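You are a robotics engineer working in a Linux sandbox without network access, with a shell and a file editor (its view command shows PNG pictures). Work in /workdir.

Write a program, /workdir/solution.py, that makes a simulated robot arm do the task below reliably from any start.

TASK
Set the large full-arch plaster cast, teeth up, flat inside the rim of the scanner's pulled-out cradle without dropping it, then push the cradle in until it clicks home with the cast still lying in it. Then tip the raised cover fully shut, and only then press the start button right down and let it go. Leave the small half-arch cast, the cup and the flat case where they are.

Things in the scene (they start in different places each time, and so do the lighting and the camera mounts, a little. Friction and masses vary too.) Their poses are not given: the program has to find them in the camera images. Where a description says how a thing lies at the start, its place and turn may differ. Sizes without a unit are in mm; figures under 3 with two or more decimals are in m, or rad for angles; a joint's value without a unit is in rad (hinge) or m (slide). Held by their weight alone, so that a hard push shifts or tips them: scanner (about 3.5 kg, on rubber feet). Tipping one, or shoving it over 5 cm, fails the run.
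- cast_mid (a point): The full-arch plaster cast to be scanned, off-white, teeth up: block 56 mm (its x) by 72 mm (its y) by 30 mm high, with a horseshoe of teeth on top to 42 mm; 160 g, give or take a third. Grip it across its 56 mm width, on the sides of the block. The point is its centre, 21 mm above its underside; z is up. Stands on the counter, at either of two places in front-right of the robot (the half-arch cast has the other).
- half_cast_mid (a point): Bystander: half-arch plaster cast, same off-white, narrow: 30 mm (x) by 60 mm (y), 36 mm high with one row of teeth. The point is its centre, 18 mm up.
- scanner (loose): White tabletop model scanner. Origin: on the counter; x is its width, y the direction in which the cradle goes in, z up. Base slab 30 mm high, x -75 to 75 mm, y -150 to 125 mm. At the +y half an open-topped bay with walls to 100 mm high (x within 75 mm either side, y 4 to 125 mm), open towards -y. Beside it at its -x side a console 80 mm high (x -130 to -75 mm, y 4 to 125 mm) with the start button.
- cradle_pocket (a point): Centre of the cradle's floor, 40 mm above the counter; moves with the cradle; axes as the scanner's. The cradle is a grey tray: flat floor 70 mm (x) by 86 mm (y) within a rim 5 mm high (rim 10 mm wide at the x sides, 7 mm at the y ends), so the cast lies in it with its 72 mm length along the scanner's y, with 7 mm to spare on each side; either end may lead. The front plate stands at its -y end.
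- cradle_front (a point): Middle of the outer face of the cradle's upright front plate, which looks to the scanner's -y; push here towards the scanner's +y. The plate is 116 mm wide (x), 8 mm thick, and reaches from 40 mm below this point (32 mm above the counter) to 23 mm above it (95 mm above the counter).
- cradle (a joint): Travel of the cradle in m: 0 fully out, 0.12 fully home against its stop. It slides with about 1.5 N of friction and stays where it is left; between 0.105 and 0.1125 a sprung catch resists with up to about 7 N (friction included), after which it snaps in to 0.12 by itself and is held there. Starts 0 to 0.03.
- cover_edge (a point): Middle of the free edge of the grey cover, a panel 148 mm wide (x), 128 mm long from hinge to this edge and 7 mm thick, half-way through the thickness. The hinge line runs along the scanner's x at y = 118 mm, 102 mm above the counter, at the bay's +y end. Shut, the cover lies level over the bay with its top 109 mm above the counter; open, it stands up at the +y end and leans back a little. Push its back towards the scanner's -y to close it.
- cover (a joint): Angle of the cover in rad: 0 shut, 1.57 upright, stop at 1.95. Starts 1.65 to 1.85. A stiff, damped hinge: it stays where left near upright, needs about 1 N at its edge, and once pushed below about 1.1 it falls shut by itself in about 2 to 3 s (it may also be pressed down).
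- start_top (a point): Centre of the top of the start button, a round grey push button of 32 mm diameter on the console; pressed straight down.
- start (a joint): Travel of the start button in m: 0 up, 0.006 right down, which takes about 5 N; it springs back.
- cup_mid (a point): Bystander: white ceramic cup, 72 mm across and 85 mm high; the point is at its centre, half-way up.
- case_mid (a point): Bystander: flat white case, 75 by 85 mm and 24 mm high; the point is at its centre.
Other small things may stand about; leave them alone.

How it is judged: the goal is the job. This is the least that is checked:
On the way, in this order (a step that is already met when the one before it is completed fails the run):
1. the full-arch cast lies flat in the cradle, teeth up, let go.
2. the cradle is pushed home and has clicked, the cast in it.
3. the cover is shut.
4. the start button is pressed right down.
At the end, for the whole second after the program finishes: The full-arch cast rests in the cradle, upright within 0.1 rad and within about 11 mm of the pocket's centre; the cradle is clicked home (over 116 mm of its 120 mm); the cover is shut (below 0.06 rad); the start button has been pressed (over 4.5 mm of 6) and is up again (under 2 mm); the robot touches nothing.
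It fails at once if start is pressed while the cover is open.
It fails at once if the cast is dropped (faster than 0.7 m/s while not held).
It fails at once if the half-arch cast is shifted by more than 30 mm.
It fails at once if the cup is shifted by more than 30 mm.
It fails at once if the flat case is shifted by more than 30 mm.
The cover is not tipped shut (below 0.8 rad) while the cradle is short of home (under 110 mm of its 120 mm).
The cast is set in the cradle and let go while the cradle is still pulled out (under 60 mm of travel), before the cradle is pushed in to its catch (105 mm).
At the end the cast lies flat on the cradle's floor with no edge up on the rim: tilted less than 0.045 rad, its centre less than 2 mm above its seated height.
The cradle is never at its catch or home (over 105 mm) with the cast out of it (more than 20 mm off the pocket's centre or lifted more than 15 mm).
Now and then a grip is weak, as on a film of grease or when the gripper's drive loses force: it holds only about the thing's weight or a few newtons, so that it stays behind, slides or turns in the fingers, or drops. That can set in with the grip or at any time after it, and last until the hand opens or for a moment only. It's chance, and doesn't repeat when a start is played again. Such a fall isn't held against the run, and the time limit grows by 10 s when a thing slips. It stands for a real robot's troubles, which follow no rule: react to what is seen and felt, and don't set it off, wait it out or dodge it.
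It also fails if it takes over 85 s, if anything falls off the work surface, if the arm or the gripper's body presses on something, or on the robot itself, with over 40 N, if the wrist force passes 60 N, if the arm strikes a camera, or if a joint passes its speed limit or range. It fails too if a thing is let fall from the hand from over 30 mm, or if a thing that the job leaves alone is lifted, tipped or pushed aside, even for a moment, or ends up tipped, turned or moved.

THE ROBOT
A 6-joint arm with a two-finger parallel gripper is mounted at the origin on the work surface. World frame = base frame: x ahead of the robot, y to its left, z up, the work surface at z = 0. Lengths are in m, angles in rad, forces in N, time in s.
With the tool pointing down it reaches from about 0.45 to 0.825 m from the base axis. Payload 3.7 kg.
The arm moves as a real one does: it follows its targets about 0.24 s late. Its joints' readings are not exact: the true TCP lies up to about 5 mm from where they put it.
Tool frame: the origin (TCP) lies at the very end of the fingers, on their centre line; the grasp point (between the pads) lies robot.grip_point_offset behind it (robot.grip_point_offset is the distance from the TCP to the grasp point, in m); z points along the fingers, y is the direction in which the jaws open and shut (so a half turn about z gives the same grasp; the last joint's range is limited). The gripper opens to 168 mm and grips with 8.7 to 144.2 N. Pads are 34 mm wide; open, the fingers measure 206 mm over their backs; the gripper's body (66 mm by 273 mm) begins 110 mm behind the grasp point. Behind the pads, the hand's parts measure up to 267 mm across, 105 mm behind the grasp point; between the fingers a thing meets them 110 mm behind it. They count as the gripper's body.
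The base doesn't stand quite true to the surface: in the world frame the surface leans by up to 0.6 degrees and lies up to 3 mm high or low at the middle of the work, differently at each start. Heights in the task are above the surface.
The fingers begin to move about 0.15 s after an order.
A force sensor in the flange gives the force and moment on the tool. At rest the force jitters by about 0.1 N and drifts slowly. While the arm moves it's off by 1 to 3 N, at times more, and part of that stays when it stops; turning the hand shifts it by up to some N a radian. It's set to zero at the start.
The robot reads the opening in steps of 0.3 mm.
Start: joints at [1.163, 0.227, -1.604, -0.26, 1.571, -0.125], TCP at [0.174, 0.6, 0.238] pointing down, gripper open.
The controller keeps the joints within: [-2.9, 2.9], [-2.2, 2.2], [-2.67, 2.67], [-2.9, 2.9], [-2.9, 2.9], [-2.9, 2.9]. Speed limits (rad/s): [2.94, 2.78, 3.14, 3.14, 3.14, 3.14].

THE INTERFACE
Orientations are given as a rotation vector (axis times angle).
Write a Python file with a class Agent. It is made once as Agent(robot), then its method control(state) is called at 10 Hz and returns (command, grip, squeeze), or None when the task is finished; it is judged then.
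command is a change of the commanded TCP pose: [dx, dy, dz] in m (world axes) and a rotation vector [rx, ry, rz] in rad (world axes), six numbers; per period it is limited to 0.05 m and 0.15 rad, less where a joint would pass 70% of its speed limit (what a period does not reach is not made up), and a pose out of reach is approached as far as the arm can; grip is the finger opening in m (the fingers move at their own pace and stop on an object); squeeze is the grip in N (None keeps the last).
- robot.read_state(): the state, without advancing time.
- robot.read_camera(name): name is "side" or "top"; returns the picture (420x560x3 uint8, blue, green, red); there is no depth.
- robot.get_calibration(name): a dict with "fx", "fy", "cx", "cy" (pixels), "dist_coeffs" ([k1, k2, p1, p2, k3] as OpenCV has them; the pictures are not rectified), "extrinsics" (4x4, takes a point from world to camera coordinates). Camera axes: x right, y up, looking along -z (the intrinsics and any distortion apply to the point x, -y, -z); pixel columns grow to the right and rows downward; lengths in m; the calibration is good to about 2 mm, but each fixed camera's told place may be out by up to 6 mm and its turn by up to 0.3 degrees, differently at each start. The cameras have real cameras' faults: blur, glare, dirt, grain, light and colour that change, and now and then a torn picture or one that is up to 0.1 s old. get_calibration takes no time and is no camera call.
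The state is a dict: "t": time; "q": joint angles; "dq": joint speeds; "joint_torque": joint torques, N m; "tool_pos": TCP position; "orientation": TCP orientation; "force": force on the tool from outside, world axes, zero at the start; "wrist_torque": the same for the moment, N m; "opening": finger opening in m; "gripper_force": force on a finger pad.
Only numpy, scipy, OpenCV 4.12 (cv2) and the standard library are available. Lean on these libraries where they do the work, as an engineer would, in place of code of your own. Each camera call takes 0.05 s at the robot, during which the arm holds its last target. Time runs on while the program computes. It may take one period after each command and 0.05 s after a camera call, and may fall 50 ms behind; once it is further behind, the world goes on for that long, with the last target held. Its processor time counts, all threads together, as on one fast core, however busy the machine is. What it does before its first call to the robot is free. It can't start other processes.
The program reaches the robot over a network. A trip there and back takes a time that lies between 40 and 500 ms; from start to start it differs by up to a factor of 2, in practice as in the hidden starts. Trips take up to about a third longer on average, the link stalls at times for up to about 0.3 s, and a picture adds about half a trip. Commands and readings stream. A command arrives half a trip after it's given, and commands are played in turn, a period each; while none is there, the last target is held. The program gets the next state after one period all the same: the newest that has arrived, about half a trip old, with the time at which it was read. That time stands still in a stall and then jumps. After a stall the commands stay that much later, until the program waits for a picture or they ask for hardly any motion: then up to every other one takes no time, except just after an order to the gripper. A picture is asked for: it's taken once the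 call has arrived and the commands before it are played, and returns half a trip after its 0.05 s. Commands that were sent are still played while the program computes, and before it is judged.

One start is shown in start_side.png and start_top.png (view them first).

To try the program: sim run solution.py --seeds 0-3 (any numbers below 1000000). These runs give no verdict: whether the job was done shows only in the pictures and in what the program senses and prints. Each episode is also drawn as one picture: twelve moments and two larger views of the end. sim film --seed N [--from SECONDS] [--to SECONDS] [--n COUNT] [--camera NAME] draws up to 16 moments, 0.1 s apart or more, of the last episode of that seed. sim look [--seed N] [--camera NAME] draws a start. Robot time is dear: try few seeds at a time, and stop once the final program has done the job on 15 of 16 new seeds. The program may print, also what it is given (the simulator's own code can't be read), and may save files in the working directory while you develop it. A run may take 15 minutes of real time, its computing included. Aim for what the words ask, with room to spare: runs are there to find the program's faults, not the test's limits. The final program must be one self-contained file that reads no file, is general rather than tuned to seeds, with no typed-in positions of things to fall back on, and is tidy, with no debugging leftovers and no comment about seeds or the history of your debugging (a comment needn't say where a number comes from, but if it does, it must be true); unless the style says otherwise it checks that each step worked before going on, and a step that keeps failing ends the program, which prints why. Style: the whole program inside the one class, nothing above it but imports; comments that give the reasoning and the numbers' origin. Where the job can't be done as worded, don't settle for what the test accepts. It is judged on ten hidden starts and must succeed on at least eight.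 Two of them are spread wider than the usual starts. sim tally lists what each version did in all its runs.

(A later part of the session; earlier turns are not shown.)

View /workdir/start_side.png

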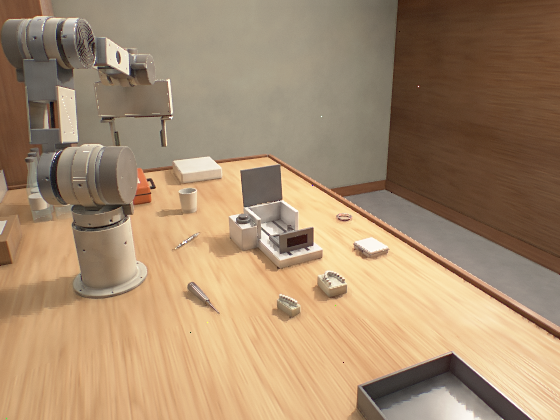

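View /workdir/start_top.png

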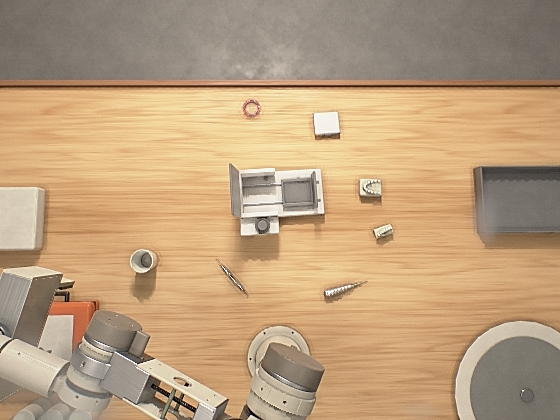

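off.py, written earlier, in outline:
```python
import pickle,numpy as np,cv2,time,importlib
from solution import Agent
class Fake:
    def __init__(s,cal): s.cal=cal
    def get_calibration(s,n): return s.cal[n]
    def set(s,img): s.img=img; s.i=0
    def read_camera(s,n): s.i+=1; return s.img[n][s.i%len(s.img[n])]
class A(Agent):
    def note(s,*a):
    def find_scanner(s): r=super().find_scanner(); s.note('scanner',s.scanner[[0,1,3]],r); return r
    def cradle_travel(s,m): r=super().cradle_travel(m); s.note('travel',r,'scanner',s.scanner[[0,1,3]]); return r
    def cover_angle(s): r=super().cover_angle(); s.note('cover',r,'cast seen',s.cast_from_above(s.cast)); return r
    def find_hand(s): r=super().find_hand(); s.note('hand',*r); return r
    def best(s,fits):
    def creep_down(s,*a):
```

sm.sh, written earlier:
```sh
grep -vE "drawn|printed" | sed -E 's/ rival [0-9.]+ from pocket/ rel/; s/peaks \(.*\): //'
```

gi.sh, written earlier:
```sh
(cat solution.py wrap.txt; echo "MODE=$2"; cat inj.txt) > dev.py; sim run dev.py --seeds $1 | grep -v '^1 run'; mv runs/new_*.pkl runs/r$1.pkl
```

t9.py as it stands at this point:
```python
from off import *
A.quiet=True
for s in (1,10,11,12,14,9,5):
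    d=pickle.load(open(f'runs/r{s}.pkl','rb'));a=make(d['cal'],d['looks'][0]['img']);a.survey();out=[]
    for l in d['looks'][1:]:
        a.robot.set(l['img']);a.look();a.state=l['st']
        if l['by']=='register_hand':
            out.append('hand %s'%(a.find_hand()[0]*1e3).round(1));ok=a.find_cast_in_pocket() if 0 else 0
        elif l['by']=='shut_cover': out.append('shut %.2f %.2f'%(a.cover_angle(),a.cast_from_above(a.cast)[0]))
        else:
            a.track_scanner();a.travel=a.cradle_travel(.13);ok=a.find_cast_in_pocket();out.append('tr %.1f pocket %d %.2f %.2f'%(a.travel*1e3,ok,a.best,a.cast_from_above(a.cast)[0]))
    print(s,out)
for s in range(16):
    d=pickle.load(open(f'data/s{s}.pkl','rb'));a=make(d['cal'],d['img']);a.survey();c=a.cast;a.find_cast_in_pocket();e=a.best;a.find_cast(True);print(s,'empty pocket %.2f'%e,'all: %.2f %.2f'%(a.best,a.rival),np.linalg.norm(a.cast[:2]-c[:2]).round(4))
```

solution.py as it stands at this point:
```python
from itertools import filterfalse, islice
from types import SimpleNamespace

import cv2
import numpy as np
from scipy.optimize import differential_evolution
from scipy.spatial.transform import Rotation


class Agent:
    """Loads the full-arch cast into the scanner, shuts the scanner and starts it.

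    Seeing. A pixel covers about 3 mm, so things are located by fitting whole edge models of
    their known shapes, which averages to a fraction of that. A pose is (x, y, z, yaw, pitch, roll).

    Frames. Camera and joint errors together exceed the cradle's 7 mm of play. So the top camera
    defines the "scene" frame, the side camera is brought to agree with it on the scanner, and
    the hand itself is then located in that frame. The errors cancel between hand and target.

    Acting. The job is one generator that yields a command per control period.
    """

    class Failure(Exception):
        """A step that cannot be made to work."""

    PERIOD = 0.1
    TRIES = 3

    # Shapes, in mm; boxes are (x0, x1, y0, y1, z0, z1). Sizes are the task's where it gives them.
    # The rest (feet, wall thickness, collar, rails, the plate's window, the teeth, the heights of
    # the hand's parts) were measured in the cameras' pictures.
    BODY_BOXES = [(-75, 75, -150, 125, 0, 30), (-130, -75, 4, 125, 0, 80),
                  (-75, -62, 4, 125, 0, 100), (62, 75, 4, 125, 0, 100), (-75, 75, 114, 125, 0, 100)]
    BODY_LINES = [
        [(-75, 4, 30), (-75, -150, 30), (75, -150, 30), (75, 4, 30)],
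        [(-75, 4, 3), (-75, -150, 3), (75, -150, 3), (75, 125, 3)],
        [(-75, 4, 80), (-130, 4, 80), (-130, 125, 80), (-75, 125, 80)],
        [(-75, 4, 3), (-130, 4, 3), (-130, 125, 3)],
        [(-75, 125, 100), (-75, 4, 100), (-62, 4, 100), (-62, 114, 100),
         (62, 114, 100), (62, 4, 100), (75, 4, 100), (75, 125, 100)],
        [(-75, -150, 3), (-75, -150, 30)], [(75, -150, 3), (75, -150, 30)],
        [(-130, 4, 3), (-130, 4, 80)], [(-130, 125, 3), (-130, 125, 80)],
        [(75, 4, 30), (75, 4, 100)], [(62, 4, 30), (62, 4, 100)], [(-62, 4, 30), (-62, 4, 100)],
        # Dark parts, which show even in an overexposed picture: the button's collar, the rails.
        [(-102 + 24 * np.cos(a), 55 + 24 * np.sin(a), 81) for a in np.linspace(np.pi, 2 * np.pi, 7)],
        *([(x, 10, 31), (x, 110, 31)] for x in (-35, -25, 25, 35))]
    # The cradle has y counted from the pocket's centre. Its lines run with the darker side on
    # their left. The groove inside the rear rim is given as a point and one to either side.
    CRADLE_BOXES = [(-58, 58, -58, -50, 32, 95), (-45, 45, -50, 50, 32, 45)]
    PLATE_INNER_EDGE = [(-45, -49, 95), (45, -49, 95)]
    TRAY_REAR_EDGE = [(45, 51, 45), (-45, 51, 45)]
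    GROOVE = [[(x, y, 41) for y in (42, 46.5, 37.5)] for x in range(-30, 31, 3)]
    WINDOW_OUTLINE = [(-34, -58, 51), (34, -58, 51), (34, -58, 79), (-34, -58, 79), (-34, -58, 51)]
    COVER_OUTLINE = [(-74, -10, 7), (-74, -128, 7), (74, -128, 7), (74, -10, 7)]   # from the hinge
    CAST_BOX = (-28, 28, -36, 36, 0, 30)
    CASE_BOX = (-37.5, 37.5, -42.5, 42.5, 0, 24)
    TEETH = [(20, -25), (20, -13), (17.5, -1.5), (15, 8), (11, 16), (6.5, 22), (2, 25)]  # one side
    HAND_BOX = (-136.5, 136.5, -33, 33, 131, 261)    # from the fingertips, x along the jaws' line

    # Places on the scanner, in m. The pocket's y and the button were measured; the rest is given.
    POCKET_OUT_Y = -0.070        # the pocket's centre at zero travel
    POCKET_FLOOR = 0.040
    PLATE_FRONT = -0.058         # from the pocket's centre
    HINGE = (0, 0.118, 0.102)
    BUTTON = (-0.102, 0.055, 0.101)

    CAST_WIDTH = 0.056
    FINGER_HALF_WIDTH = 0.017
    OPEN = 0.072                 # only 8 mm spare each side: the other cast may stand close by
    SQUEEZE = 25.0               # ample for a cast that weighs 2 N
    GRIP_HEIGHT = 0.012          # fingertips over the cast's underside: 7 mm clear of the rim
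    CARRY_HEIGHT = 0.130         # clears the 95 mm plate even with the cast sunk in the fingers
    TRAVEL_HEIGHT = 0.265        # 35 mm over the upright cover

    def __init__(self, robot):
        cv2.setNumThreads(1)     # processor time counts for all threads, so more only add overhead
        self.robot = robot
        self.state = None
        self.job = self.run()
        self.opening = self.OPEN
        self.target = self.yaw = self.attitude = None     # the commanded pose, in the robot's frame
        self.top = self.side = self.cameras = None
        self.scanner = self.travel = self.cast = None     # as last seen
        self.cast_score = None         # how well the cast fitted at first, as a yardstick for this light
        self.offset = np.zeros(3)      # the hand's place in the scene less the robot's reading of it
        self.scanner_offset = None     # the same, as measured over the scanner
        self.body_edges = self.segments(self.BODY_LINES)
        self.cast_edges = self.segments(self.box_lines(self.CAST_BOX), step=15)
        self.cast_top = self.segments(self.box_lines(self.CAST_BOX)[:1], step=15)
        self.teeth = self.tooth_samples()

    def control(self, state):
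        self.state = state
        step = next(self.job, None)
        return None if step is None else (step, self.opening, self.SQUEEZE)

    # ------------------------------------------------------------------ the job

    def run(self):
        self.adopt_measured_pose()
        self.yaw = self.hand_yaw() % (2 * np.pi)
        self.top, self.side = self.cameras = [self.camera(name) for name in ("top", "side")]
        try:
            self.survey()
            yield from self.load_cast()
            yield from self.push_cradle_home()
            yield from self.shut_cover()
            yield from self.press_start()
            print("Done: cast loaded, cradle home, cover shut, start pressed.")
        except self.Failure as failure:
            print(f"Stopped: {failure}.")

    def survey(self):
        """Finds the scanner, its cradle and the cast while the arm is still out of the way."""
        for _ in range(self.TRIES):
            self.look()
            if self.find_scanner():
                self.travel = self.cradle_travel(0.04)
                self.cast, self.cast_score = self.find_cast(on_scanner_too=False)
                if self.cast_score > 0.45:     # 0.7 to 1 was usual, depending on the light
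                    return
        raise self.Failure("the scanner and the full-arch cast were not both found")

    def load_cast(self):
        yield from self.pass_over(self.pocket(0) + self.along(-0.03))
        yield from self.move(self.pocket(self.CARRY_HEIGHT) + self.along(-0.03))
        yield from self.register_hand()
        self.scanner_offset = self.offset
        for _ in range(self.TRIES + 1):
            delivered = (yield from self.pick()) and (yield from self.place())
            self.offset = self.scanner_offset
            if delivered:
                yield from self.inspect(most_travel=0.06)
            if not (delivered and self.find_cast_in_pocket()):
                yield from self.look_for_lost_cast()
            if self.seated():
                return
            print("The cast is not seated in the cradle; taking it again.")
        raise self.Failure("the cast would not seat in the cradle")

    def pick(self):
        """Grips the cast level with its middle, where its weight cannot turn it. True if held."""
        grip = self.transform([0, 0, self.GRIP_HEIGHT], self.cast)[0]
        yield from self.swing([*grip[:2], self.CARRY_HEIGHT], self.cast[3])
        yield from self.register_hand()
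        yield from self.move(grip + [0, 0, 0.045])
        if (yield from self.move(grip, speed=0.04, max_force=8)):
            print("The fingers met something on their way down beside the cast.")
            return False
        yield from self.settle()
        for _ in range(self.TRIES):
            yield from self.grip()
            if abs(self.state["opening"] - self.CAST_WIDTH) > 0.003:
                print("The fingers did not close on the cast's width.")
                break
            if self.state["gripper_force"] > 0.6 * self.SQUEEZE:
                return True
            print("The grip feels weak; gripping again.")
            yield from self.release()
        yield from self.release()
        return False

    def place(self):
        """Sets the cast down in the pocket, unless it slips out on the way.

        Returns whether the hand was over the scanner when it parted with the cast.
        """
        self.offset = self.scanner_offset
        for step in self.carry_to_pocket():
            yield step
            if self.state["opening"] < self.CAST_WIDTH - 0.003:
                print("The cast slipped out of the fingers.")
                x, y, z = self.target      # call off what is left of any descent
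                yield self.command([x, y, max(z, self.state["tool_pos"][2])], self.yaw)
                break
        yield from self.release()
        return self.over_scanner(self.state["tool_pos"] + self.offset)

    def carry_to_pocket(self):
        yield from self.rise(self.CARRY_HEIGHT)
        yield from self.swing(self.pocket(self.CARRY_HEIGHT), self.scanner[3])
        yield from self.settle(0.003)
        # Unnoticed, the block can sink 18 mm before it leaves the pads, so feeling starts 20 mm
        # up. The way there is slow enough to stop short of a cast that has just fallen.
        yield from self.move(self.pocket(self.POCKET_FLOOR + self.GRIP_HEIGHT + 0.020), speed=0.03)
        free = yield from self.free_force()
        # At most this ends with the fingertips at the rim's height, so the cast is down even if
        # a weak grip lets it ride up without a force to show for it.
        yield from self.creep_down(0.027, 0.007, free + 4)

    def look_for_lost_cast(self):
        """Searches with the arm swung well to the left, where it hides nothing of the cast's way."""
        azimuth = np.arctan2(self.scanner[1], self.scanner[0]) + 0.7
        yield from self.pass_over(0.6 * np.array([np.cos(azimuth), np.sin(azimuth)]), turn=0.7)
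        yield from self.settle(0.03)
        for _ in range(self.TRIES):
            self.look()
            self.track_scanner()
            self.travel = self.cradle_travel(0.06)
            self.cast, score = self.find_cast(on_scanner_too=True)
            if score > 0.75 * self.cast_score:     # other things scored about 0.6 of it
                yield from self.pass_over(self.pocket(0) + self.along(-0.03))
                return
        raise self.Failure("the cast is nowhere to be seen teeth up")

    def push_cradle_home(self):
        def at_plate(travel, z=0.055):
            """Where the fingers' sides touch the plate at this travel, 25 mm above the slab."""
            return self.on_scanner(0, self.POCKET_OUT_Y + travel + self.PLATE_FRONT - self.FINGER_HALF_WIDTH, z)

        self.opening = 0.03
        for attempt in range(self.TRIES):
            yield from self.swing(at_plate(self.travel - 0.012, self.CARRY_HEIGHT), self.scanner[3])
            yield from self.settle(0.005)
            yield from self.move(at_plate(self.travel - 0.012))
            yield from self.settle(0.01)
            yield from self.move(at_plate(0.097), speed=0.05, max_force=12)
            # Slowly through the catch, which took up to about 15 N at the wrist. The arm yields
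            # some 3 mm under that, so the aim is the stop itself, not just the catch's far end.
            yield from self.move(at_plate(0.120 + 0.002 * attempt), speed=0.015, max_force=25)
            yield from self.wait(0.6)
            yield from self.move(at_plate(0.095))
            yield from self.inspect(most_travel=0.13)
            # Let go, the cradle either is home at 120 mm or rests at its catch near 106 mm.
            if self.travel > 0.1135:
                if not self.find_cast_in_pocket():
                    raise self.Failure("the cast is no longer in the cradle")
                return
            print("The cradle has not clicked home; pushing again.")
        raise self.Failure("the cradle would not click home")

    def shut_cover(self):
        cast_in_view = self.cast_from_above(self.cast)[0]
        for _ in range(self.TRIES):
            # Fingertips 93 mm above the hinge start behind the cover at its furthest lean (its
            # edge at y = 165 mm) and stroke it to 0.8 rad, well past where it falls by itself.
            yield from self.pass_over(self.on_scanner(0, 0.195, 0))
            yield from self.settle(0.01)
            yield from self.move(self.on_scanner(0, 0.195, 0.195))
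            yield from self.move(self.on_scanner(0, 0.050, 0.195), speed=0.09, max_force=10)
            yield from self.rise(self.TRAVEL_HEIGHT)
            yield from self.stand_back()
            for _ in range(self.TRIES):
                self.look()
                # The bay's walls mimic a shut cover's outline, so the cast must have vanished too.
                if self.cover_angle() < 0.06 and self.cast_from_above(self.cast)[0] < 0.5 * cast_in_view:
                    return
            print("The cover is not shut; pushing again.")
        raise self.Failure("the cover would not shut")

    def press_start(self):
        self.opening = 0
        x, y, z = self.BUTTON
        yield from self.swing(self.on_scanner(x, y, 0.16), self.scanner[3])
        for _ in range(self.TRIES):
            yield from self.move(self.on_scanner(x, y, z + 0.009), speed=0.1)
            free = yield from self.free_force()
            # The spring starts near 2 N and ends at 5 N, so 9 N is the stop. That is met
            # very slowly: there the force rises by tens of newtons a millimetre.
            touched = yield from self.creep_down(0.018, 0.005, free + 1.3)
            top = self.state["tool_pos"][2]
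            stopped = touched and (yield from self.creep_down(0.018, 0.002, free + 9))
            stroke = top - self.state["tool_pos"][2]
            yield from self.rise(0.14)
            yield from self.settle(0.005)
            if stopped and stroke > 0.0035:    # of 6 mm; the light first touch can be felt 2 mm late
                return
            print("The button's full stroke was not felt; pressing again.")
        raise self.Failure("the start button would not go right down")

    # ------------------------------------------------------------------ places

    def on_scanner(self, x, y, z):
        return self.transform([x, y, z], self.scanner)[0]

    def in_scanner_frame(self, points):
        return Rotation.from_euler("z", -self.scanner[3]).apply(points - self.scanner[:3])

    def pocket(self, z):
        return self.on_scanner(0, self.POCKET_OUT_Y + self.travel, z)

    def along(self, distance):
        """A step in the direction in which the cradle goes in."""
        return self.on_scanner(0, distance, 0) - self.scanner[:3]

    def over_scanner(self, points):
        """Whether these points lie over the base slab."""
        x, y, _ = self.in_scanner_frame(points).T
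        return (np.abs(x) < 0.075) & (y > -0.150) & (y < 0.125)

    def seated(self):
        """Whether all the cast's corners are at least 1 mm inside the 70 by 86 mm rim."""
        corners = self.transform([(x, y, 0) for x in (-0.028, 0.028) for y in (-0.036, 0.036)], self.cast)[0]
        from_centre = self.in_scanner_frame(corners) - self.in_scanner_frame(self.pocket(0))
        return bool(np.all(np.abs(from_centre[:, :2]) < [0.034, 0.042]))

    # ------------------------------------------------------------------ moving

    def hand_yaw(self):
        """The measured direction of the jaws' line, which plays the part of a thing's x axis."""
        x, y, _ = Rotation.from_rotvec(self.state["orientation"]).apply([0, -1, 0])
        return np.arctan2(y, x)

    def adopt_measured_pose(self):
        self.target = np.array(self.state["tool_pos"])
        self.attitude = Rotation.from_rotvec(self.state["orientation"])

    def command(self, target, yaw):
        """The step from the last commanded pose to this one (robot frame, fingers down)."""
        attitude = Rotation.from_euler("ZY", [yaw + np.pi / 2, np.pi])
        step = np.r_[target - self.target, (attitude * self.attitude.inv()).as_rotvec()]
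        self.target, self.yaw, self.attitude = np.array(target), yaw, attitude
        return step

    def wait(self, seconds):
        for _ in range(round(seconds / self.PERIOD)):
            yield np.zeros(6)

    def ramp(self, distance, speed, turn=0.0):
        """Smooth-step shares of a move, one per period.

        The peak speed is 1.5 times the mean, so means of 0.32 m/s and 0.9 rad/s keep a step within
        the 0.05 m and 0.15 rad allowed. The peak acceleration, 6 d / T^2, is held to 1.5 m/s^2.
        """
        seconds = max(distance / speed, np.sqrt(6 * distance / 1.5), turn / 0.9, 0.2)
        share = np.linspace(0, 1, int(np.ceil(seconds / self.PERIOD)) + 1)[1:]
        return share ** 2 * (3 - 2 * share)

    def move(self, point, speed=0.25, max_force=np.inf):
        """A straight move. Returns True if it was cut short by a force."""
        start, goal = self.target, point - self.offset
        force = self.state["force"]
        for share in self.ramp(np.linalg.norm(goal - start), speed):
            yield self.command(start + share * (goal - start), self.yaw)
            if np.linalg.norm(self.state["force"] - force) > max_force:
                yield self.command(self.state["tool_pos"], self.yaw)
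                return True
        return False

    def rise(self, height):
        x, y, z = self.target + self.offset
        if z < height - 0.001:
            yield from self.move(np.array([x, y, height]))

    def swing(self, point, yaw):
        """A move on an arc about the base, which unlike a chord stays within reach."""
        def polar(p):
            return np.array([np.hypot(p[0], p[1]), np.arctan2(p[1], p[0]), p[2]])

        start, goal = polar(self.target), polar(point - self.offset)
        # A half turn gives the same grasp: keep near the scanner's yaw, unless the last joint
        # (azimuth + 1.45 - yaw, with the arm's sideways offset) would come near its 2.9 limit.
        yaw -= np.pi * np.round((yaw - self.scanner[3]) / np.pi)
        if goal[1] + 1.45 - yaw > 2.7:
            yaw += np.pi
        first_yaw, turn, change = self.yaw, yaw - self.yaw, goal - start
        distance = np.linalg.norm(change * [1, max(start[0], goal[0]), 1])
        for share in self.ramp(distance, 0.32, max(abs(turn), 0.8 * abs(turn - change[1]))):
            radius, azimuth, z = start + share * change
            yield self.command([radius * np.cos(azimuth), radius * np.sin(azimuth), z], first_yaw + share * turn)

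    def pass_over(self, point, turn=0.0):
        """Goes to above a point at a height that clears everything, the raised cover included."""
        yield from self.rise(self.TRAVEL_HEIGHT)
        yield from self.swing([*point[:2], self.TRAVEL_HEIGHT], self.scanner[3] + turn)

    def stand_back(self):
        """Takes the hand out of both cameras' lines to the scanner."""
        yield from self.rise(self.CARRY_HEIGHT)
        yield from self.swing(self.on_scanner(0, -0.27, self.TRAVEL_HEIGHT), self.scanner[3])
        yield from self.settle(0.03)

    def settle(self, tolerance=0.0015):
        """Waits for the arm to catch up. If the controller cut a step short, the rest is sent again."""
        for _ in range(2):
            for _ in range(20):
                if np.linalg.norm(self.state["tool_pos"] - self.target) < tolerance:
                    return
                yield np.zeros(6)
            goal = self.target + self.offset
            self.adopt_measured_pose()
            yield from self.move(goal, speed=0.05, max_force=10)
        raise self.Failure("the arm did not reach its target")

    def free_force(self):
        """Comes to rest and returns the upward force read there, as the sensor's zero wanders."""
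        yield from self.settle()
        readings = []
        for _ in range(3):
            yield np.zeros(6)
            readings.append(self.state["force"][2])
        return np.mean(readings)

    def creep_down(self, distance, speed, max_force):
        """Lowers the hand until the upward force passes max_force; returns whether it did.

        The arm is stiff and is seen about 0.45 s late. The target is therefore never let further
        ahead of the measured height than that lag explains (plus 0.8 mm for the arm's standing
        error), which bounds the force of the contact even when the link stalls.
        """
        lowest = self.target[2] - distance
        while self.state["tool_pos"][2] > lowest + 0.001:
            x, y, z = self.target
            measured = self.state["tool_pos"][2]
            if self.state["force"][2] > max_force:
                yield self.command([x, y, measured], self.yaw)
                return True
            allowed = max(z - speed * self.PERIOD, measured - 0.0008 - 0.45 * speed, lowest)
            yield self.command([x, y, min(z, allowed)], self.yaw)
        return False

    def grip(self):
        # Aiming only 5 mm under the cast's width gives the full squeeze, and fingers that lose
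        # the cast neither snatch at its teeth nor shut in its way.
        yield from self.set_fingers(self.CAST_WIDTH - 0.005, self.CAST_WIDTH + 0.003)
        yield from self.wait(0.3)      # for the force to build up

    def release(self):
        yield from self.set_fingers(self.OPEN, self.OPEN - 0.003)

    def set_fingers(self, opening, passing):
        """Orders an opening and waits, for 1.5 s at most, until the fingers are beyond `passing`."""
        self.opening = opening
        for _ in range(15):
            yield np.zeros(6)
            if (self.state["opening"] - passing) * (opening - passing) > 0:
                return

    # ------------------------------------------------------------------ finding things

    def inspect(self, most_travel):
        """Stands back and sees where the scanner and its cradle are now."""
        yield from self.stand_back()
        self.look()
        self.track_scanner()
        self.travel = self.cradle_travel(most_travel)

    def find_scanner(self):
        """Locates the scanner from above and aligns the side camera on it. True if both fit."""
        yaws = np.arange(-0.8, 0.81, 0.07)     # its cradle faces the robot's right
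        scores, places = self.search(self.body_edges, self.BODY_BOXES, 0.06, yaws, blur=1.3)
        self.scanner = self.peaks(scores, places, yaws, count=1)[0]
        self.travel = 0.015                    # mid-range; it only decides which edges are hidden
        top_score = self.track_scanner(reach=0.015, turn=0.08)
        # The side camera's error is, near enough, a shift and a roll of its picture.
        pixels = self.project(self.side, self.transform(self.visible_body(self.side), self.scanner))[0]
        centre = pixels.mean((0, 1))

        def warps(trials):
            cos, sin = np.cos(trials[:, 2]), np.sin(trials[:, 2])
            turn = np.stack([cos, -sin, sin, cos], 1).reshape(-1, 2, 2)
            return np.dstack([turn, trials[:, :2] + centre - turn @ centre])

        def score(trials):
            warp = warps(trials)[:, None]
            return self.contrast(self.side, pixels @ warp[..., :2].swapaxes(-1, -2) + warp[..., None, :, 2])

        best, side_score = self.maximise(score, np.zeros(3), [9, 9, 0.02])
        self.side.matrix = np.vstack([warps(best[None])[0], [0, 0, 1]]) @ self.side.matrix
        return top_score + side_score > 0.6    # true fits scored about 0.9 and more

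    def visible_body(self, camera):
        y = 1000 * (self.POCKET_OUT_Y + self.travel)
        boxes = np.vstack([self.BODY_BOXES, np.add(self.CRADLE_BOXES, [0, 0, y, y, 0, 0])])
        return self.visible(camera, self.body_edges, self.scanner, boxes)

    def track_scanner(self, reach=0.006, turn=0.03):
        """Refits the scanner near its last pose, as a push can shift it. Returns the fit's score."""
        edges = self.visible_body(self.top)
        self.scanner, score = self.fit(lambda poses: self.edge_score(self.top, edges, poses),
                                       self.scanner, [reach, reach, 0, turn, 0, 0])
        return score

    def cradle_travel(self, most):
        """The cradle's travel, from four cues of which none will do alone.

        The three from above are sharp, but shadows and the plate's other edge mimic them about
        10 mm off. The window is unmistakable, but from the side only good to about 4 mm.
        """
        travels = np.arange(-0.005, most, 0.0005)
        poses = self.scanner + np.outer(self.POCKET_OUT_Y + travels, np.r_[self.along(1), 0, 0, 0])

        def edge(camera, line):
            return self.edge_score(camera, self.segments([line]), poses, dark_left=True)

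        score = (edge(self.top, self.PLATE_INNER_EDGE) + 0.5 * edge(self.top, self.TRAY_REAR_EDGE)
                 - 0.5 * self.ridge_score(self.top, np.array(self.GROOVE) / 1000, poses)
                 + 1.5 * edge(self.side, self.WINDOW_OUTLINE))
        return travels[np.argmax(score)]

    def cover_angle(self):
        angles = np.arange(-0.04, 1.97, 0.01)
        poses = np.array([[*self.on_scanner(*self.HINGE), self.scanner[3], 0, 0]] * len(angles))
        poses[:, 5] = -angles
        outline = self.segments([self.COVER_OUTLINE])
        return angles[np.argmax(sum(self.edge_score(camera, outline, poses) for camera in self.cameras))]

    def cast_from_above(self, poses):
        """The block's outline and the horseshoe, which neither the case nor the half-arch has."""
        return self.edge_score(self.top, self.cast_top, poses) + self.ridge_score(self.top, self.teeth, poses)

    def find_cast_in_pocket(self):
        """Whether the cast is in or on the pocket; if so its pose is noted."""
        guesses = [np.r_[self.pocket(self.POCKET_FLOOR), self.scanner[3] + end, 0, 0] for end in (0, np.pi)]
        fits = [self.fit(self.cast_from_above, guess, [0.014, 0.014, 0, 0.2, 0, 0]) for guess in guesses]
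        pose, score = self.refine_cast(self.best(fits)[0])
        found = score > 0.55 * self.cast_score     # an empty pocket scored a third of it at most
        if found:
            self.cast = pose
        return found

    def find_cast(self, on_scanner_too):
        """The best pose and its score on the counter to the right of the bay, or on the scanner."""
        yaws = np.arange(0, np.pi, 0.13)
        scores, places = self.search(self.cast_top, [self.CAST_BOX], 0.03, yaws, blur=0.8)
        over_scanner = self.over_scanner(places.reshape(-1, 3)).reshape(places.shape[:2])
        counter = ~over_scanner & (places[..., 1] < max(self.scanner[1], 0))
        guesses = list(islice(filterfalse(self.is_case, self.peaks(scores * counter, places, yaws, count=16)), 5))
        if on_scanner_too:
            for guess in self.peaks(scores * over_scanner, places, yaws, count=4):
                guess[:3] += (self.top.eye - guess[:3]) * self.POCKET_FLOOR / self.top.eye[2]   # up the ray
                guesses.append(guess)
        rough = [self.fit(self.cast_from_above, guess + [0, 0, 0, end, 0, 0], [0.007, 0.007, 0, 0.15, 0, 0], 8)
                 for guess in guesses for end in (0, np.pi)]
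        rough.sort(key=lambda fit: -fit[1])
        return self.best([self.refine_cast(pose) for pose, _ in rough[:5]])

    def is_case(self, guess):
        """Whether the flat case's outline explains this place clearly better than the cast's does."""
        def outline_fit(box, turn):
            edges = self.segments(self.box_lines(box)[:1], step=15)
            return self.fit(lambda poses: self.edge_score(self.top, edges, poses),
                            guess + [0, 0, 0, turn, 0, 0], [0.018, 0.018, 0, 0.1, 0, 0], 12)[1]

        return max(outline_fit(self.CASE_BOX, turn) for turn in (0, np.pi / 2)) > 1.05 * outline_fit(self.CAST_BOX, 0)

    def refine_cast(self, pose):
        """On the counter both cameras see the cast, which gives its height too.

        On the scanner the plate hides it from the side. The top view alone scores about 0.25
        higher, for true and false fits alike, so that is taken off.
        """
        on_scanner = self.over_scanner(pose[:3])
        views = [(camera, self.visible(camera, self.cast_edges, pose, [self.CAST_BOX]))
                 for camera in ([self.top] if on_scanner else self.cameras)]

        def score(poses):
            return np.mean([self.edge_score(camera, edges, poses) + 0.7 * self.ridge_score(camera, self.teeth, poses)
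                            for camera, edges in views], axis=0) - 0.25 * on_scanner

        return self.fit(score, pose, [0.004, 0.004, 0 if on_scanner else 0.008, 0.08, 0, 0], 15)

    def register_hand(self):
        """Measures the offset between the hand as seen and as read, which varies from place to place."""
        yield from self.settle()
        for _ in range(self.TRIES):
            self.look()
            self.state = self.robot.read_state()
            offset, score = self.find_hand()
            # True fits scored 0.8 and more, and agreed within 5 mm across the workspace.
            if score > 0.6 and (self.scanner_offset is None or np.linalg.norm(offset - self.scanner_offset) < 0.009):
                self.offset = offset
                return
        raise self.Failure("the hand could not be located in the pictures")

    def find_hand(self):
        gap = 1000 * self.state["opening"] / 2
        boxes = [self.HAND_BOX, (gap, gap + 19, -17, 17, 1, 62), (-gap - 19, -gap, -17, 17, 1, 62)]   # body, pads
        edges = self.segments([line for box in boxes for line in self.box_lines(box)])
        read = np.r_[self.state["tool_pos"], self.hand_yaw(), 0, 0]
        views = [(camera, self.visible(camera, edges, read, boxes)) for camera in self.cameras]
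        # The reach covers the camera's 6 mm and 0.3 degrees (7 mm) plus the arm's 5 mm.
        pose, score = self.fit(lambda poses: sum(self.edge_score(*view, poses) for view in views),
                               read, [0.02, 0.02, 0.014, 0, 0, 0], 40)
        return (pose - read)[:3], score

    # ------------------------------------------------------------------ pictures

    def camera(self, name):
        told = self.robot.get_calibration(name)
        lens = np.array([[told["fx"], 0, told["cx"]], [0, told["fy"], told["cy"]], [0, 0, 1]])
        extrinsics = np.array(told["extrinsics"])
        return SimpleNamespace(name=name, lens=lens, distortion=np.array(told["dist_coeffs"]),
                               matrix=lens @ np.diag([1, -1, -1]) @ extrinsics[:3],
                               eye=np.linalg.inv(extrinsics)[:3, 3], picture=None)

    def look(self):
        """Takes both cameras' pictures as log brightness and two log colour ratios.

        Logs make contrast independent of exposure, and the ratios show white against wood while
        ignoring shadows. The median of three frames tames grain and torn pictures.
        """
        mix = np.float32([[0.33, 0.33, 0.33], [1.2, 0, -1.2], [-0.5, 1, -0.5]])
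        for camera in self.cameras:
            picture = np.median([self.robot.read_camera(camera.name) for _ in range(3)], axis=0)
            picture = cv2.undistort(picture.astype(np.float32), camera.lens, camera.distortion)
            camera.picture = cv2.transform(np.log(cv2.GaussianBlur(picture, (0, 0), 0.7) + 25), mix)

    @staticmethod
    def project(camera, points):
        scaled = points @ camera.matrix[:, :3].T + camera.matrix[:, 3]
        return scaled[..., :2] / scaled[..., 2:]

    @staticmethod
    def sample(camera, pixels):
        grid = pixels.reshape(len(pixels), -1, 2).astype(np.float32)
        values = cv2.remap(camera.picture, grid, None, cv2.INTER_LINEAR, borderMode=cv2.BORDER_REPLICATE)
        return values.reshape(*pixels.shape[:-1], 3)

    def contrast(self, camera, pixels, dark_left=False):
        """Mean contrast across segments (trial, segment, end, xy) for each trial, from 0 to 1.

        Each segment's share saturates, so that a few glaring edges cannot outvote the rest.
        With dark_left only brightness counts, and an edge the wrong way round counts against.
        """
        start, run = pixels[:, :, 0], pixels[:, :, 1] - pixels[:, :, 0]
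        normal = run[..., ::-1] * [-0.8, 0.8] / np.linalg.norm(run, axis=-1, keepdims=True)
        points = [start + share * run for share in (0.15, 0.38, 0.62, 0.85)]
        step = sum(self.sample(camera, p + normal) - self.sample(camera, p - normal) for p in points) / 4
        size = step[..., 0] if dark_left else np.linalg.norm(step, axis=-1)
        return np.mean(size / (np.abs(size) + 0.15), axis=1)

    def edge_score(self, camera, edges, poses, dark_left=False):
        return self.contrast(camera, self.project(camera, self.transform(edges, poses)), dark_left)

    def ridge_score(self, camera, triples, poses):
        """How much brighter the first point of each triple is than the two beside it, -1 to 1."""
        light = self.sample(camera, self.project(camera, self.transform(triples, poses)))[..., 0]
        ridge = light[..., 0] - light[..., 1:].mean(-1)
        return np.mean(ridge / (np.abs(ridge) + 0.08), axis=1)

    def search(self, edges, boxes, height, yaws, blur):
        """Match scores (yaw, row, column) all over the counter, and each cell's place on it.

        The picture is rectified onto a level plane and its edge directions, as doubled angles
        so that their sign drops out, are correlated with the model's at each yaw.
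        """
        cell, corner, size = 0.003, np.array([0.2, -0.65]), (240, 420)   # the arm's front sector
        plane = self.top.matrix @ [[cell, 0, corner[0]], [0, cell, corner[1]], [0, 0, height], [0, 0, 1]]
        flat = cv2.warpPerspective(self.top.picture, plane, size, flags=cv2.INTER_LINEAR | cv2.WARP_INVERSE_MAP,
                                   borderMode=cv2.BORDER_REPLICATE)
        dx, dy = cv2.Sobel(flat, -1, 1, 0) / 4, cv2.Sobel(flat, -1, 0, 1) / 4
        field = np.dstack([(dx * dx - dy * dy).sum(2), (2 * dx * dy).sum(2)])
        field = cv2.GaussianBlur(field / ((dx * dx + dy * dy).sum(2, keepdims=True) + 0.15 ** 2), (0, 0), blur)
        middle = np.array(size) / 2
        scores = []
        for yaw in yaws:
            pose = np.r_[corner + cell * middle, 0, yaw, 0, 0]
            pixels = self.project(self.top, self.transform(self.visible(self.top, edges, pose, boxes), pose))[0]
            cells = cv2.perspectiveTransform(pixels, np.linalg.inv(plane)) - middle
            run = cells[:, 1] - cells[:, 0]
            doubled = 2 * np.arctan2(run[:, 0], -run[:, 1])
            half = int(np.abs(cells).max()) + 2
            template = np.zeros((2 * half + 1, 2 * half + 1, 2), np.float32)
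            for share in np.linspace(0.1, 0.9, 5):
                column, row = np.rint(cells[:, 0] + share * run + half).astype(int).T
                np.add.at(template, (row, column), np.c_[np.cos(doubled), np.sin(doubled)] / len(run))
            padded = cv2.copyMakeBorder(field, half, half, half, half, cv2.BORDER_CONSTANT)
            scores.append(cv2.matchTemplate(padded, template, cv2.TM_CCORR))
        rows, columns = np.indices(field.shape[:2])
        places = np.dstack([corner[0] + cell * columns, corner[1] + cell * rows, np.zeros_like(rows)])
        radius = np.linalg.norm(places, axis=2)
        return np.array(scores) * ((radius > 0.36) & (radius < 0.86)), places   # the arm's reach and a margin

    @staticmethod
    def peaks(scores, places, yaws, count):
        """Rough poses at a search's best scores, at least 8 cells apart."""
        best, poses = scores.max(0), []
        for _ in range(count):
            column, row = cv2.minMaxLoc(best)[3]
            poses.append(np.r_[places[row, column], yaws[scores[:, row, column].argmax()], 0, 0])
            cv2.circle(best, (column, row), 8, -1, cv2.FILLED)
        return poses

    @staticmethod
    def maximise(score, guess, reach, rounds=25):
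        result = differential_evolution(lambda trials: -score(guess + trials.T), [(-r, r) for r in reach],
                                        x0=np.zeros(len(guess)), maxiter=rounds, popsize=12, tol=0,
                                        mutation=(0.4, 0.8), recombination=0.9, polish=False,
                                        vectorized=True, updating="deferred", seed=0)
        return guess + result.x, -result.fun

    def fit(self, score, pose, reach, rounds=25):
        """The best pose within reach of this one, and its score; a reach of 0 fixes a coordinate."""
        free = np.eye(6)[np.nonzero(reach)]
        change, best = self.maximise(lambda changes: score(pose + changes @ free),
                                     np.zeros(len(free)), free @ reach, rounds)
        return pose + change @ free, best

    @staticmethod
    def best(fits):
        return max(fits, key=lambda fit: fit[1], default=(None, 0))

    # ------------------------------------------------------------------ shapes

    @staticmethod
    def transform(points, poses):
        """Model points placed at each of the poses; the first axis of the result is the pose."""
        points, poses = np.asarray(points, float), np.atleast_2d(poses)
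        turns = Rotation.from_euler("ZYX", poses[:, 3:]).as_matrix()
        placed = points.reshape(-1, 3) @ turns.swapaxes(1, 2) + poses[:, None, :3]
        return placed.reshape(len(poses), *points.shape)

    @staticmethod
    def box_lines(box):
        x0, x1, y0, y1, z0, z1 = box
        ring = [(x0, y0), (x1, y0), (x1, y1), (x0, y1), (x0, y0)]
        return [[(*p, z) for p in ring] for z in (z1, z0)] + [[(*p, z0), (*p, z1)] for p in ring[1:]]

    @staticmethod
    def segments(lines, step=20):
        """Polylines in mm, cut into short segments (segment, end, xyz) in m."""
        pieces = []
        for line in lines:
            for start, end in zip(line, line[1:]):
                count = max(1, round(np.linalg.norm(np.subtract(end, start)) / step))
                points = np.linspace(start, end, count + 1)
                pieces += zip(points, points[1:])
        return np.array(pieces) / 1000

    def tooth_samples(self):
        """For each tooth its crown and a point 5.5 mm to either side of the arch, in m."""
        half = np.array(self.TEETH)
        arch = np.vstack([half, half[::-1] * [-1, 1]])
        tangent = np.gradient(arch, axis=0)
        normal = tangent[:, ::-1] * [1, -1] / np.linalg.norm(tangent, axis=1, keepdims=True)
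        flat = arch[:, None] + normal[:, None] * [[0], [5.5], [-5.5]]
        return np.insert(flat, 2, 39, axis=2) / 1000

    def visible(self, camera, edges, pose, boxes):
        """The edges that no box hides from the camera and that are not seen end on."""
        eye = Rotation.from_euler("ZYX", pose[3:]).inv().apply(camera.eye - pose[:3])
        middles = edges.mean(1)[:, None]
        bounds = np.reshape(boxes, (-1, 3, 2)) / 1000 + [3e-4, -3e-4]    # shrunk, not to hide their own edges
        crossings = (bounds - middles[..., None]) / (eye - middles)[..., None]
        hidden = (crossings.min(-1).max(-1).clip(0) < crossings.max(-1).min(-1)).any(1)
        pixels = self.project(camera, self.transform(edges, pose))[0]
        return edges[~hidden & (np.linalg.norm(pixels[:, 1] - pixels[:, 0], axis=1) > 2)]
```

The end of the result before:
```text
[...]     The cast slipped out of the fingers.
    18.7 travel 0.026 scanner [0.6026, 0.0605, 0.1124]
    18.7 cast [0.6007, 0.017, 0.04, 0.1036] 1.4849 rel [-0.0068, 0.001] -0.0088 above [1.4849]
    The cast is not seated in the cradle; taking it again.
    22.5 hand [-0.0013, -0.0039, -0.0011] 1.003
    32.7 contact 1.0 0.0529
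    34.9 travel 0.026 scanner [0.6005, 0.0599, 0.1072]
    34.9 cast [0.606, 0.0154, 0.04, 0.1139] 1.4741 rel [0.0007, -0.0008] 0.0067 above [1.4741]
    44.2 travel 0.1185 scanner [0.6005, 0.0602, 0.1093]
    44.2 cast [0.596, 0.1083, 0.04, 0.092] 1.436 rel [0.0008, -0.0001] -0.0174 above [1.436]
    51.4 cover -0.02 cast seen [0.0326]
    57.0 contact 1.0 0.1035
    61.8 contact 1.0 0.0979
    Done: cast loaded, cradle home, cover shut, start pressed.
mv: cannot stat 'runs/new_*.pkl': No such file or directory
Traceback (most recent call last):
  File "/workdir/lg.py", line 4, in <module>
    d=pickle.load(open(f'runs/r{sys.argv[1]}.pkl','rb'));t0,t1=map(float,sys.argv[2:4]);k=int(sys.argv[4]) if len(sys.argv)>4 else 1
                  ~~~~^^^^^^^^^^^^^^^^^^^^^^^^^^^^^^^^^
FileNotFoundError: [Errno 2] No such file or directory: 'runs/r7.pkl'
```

```bash
cd /workdir; sim film --seed 7 --from 19.3 --to 23.6 --n 4 --camera side; cp pics/part_*_7.png /tmp/ ; ls -t pics | head -3; python3 -c "
import cv2,glob,os
f=sorted(glob.glob('pics/part*'),key=os.path.getmtime)[-1];a=cv2.imread(f);print(a.shape)"
```

```text
picture: /workdir/pics/part_1_7.png
part_1_7.png
film_37_8.png
film_36_7.png
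(900, 1200, 3)
```

```bash
cd /workdir; python3 -c "
import cv2
a=cv2.imread('pics/part_1_7.png');t=[cv2.resize(a[y+170:y+310,x+240:x+390],None,fx=5,fy=5,interpolation=cv2.INTER_CUBIC) for y in(0,450) for x in(0,600)]
cv2.imwrite('z.png',cv2.vconcat([cv2.hconcat(t[:2]),cv2.hconcat(t[2:])]))"
```

View /workdir/z.png

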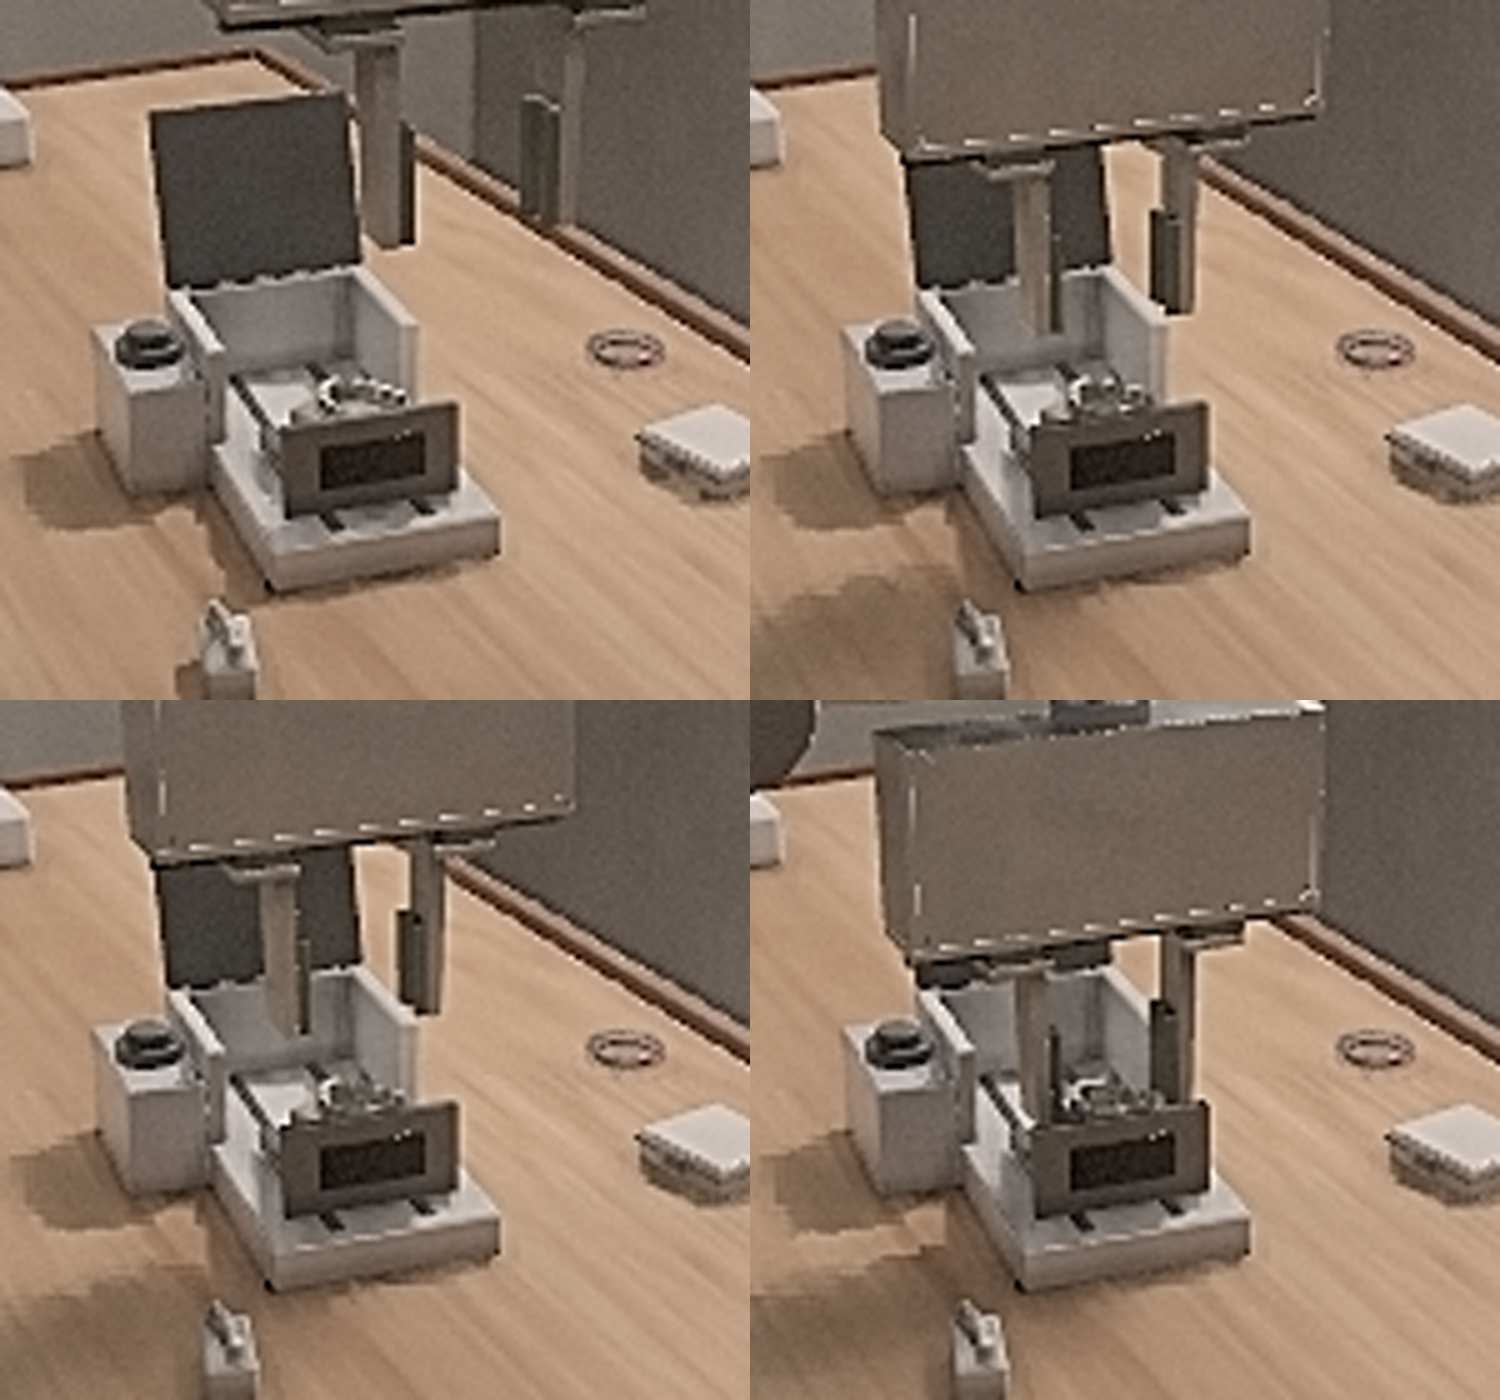

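```bash
cd /workdir; python3 - <<'E'
s=open('solution.py').read()
a=s.index("    def find_cast_in_pocket");b=s.index("    def is_case")
s=s[:a]+'''    def find_cast(self, on_counter, on_scanner):
        """The best pose and its score, on the counter to the right of the bay or on the scanner."""
        yaws = np.arange(0, np.pi, 0.13)
        scores, places = self.search(self.cast_top, [self.CAST_BOX], 0.03, yaws, blur=0.8)
        over_scanner = self.over_scanner(places.reshape(-1, 3)).reshape(places.shape[:2])
        guesses = []
        if on_counter:
            counter = ~over_scanner & (places[..., 1] < max(self.scanner[1], 0))
            guesses += islice(filterfalse(self.is_case, self.peaks(scores * counter, places, yaws, count=16)), 5)
        if on_scanner:
            guesses.append(np.r_[self.pocket(self.POCKET_FLOOR), self.scanner[3], 0, 0])
            for guess in self.peaks(scores * over_scanner, places, yaws, count=4):
                guess[:3] += (self.top.eye - guess[:3]) * self.POCKET_FLOOR / self.top.eye[2]   # up the ray
                guesses.append(guess)
        rough = [self.fit(self.cast_from_above, guess + [0, 0, 0, end, 0, 0], [0.007, 0.007, 0, 0.15, 0, 0], 8)
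                 for guess in guesses for end in (0, np.pi)]
        rough.sort(key=lambda fit: -fit[1])
        return self.best([self.refine_cast(pose) for pose, _ in rough[:5]])

    def find_cast_again(self, on_counter):
        """Notes the cast's new pose and returns True, if something fits nearly as well as it first did."""
        pose, score = self.find_cast(on_counter, on_scanner=True)
        found = score > 0.75 * self.cast_score     # other things scored under two thirds of it
        if found:
            self.cast = pose
        return found

'''+s[b:]
s=s.replace("self.find_cast(on_scanner_too=False)","self.find_cast(on_counter=True, on_scanner=False)")
s=s.replace('''            self.cast, score = self.find_cast(on_scanner_too=True)
            if score > 0.75 * self.cast_score:     # other things scored about 0.6 of it
''','''            if self.find_cast_again(on_counter=True):
''')
s=s.replace("(delivered and self.find_cast_in_pocket())","(delivered and self.find_cast_again(on_counter=False))")
s=s.replace('''                if not self.find_cast_in_pocket():
                    raise self.Failure("the cast is no longer in the cradle")
''','''                # The snap may have slid the cast up against the rim, so less is asked than before.
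                self.cast, _ = self.find_cast(on_counter=False, on_scanner=True)
                if not self.seated(margin=-0.003):
                    raise self.Failure("the cast is no longer seated in the cradle")
''')
s=s.replace("if self.seated():","if self.seated(margin=0.001):").replace("def seated(self):","def seated(self, margin):").replace("at least 1 mm inside","at least this far inside").replace("np.abs(from_centre[:, :2]) < [0.034, 0.042]","np.abs(from_centre[:, :2]) + margin < [0.035, 0.043]")
s=s.replace("        for _ in range(self.TRIES + 1):\n            delivered = (yield from self.pick())","        for attempt in range(self.TRIES + 1):\n            delivered = (yield from self.pick(by_feel=attempt > 0))")
a=s.index("    def pick(self)");b=s.index("        yield from self.settle()\n        for _ in range(self.TRIES):\n            yield from self.grip()")
s=s[:a]+'''    def pick(self, by_feel):
        """Grips the cast level with its middle, where its weight cannot turn it. True if held.

        A cast that has fallen or missed the pocket may lie tilted, and so not quite where it
        seems to. by_feel takes the fingertips past its top slowly enough to land on it unharmed.
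        """
        grip = self.transform([0, 0, self.GRIP_HEIGHT], self.cast)[0]
        if self.over_scanner(grip):
            self.opening = self.OPEN + 0.008       # no neighbour to mind here
        yield from self.swing([*grip[:2], self.CARRY_HEIGHT], self.cast[3])
        yield from self.register_hand()
        yield from self.move(grip + [0, 0, 0.035])
        blocked = False
        if by_feel:
            free = yield from self.free_force()
            blocked = yield from self.creep_down(0.020, 0.008, free + 4)
        if blocked or (yield from self.move(grip, speed=0.04, max_force=8)):
            print("The fingers met something on their way down beside the cast.")
            return False
'''+s[b:]
open('solution.py','w').write(s)
w=open('wrap.txt').read()
w=w.replace("if out is None or 84.5<st['t']<84.75:","s.k=getattr(s,'k',0)\n        if out is None or 84.5<st['t']<84.75 or (DUMP and len(s.looks)!=s.k):\n            s.k=len(s.looks)").replace("Base = Agent","Base = Agent\nDUMP=False")
open('wrap.txt','w').write(w)
E
sed -i 's/echo "MODE=$2"/echo "MODE=$2;DUMP=True"/' gi.sh
cat > t9.py <<'E'
from off import *
A.quiet=True
for s in (1,10,11,12,14,9,5,20,21,22,23,2,8):
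    d=pickle.load(open(f'runs/r{s}.pkl','rb'));a=make(d['cal'],d['looks'][0]['img']);a.survey();out=[]
    for l in d['looks'][1:]:
        if l['by'] in('load_cast','push_cradle_home','inspect'):
            a.robot.set(l['img']);a.look();a.state=l['st']
            a.track_scanner();a.travel=a.cradle_travel(.13);t=time.time();ok=a.find_cast_again(False);out.append('tr %.1f found %d seat %d %.2f %.2f'%(a.travel*1e3,ok,a.seated(.001),a.bestv/a.cast_score,a.rival/a.cast_score))
    print(s,out)
for s in range(16):
    d=pickle.load(open(f'data/s{s}.pkl','rb'));a=make(d['cal'],d['img']);a.survey();a.find_cast_again(False);print('empty %.2f'%(a.bestv/a.cast_score),end=' ')
E
python3 t9.py; (bash gi.sh 7 -0.075) | bash sm.sh
```

```text
1 ['tr 10.0 found 1 seat 1 1.09 0.00', 'tr 118.5 found 1 seat 1 1.11 0.42']
10 ['tr 16.0 found 1 seat 1 1.13 0.60', 'tr 119.5 found 1 seat 1 1.17 0.46']
11 ['tr 2.5 found 1 seat 1 0.90 0.00', 'tr 118.5 found 1 seat 1 1.31 0.50']
12 ['tr 9.0 found 1 seat 1 1.02 0.52', 'tr 116.5 found 1 seat 1 1.02 0.50']
14 ['tr 17.5 found 1 seat 1 1.04 0.00', 'tr 117.5 found 1 seat 1 1.05 0.00']
9 ['tr 21.0 found 1 seat 1 0.99 0.00', 'tr 118.5 found 1 seat 1 1.09 0.00']
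5 ['tr 3.0 found 0 seat 0 0.46 0.45', 'tr 2.5 found 1 seat 1 1.07 0.00', 'tr 118.5 found 1 seat 1 1.07 0.44']
20 ['tr 12.0 found 1 seat 1 0.94 0.00', 'tr 119.5 found 1 seat 1 0.94 0.38']
21 ['tr 21.0 found 1 seat 1 1.24 0.00', 'tr 122.0 found 1 seat 1 1.24 0.00']
22 ['tr 11.5 found 1 seat 1 1.02 0.00', 'tr 117.0 found 1 seat 1 1.03 0.56']
23 ['tr 16.5 found 1 seat 1 1.07 0.61', 'tr 121.0 found 1 seat 1 1.10 0.45']
2 ['tr 19.0 found 1 seat 0 1.01 0.55', 'tr 19.0 found 1 seat 1 1.06 0.59', 'tr 121.5 found 1 seat 1 1.11 0.52']
8 ['tr 26.0 found 1 seat 0 1.13 0.00', 'tr 26.0 found 1 seat 1 1.13 0.50', 'tr 118.5 found 1 seat 1 1.12 0.41']
empty 0.42 empty 0.47 empty 0.55 empty 0.45 empty 0.58 empty 0.46 empty 0.53 empty 0.42 empty 0.48 empty 0.46 empty 0.59 empty 0.23 empty 0.48 empty 0.30 empty 0.50 empty 0.58 seed 7: ran (67.36 s, 2.77 s of it while the program computed)
  {'wrist_N': 18.14, 'joint_speed': 0.27}
    0.0 scanner [0.5302, 0.0044, -0.0992] 1.0
    0.0 travel 0.0065 scanner [0.5302, 0.0044, -0.0992]
    0.0 cast [0.6236, -0.2895, 0.0038, 6.2294] 0.8721 rel [0.122, -0.2197] 0.0455 above [1.3399]
    8.2 hand [-0.0051, -0.0005, -0.0042] 0.9092
    11.1 hand [-0.0029, 0.001, -0.0018] 0.951
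    The cast slipped out of the fingers.
    18.3 travel 0.007 scanner [0.5302, 0.0044, -0.1002]
    18.3 cast [0.5303, -0.0575, 0.04, 0.2692] 1.0243 rel [0.0063, 0.0014] 0.3694 above [1.489]
    The cast is not seated in the cradle; taking it again.
    22.6 hand [-0.0033, -0.0015, -0.0034] 1.0037
    27.0 contact 0.0 0.0678
    35.7 contact 1.0 0.0515
    37.9 travel 0.006 scanner [0.5301, 0.0045, -0.1004]
    37.9 cast [0.527, -0.0589, 0.04, -0.095] 1.0758 rel [0.0033, 0.0006] 0.0054 above [1.546]
    47.9 travel 0.1185 scanner [0.5306, 0.0045, -0.0996]
    47.9 cast [0.539, 0.051, 0.04, -0.0875] 1.1158 rel [0.0037, -0.0014] 0.0121 above [1.5898]
    55.4 cover 0.0 cast seen [0.0139]
    61.2 contact 1.0 0.1021
    65.2 contact 1.0 0.0962
    Done: cast loaded, cradle home, cover shut, start pressed.
```

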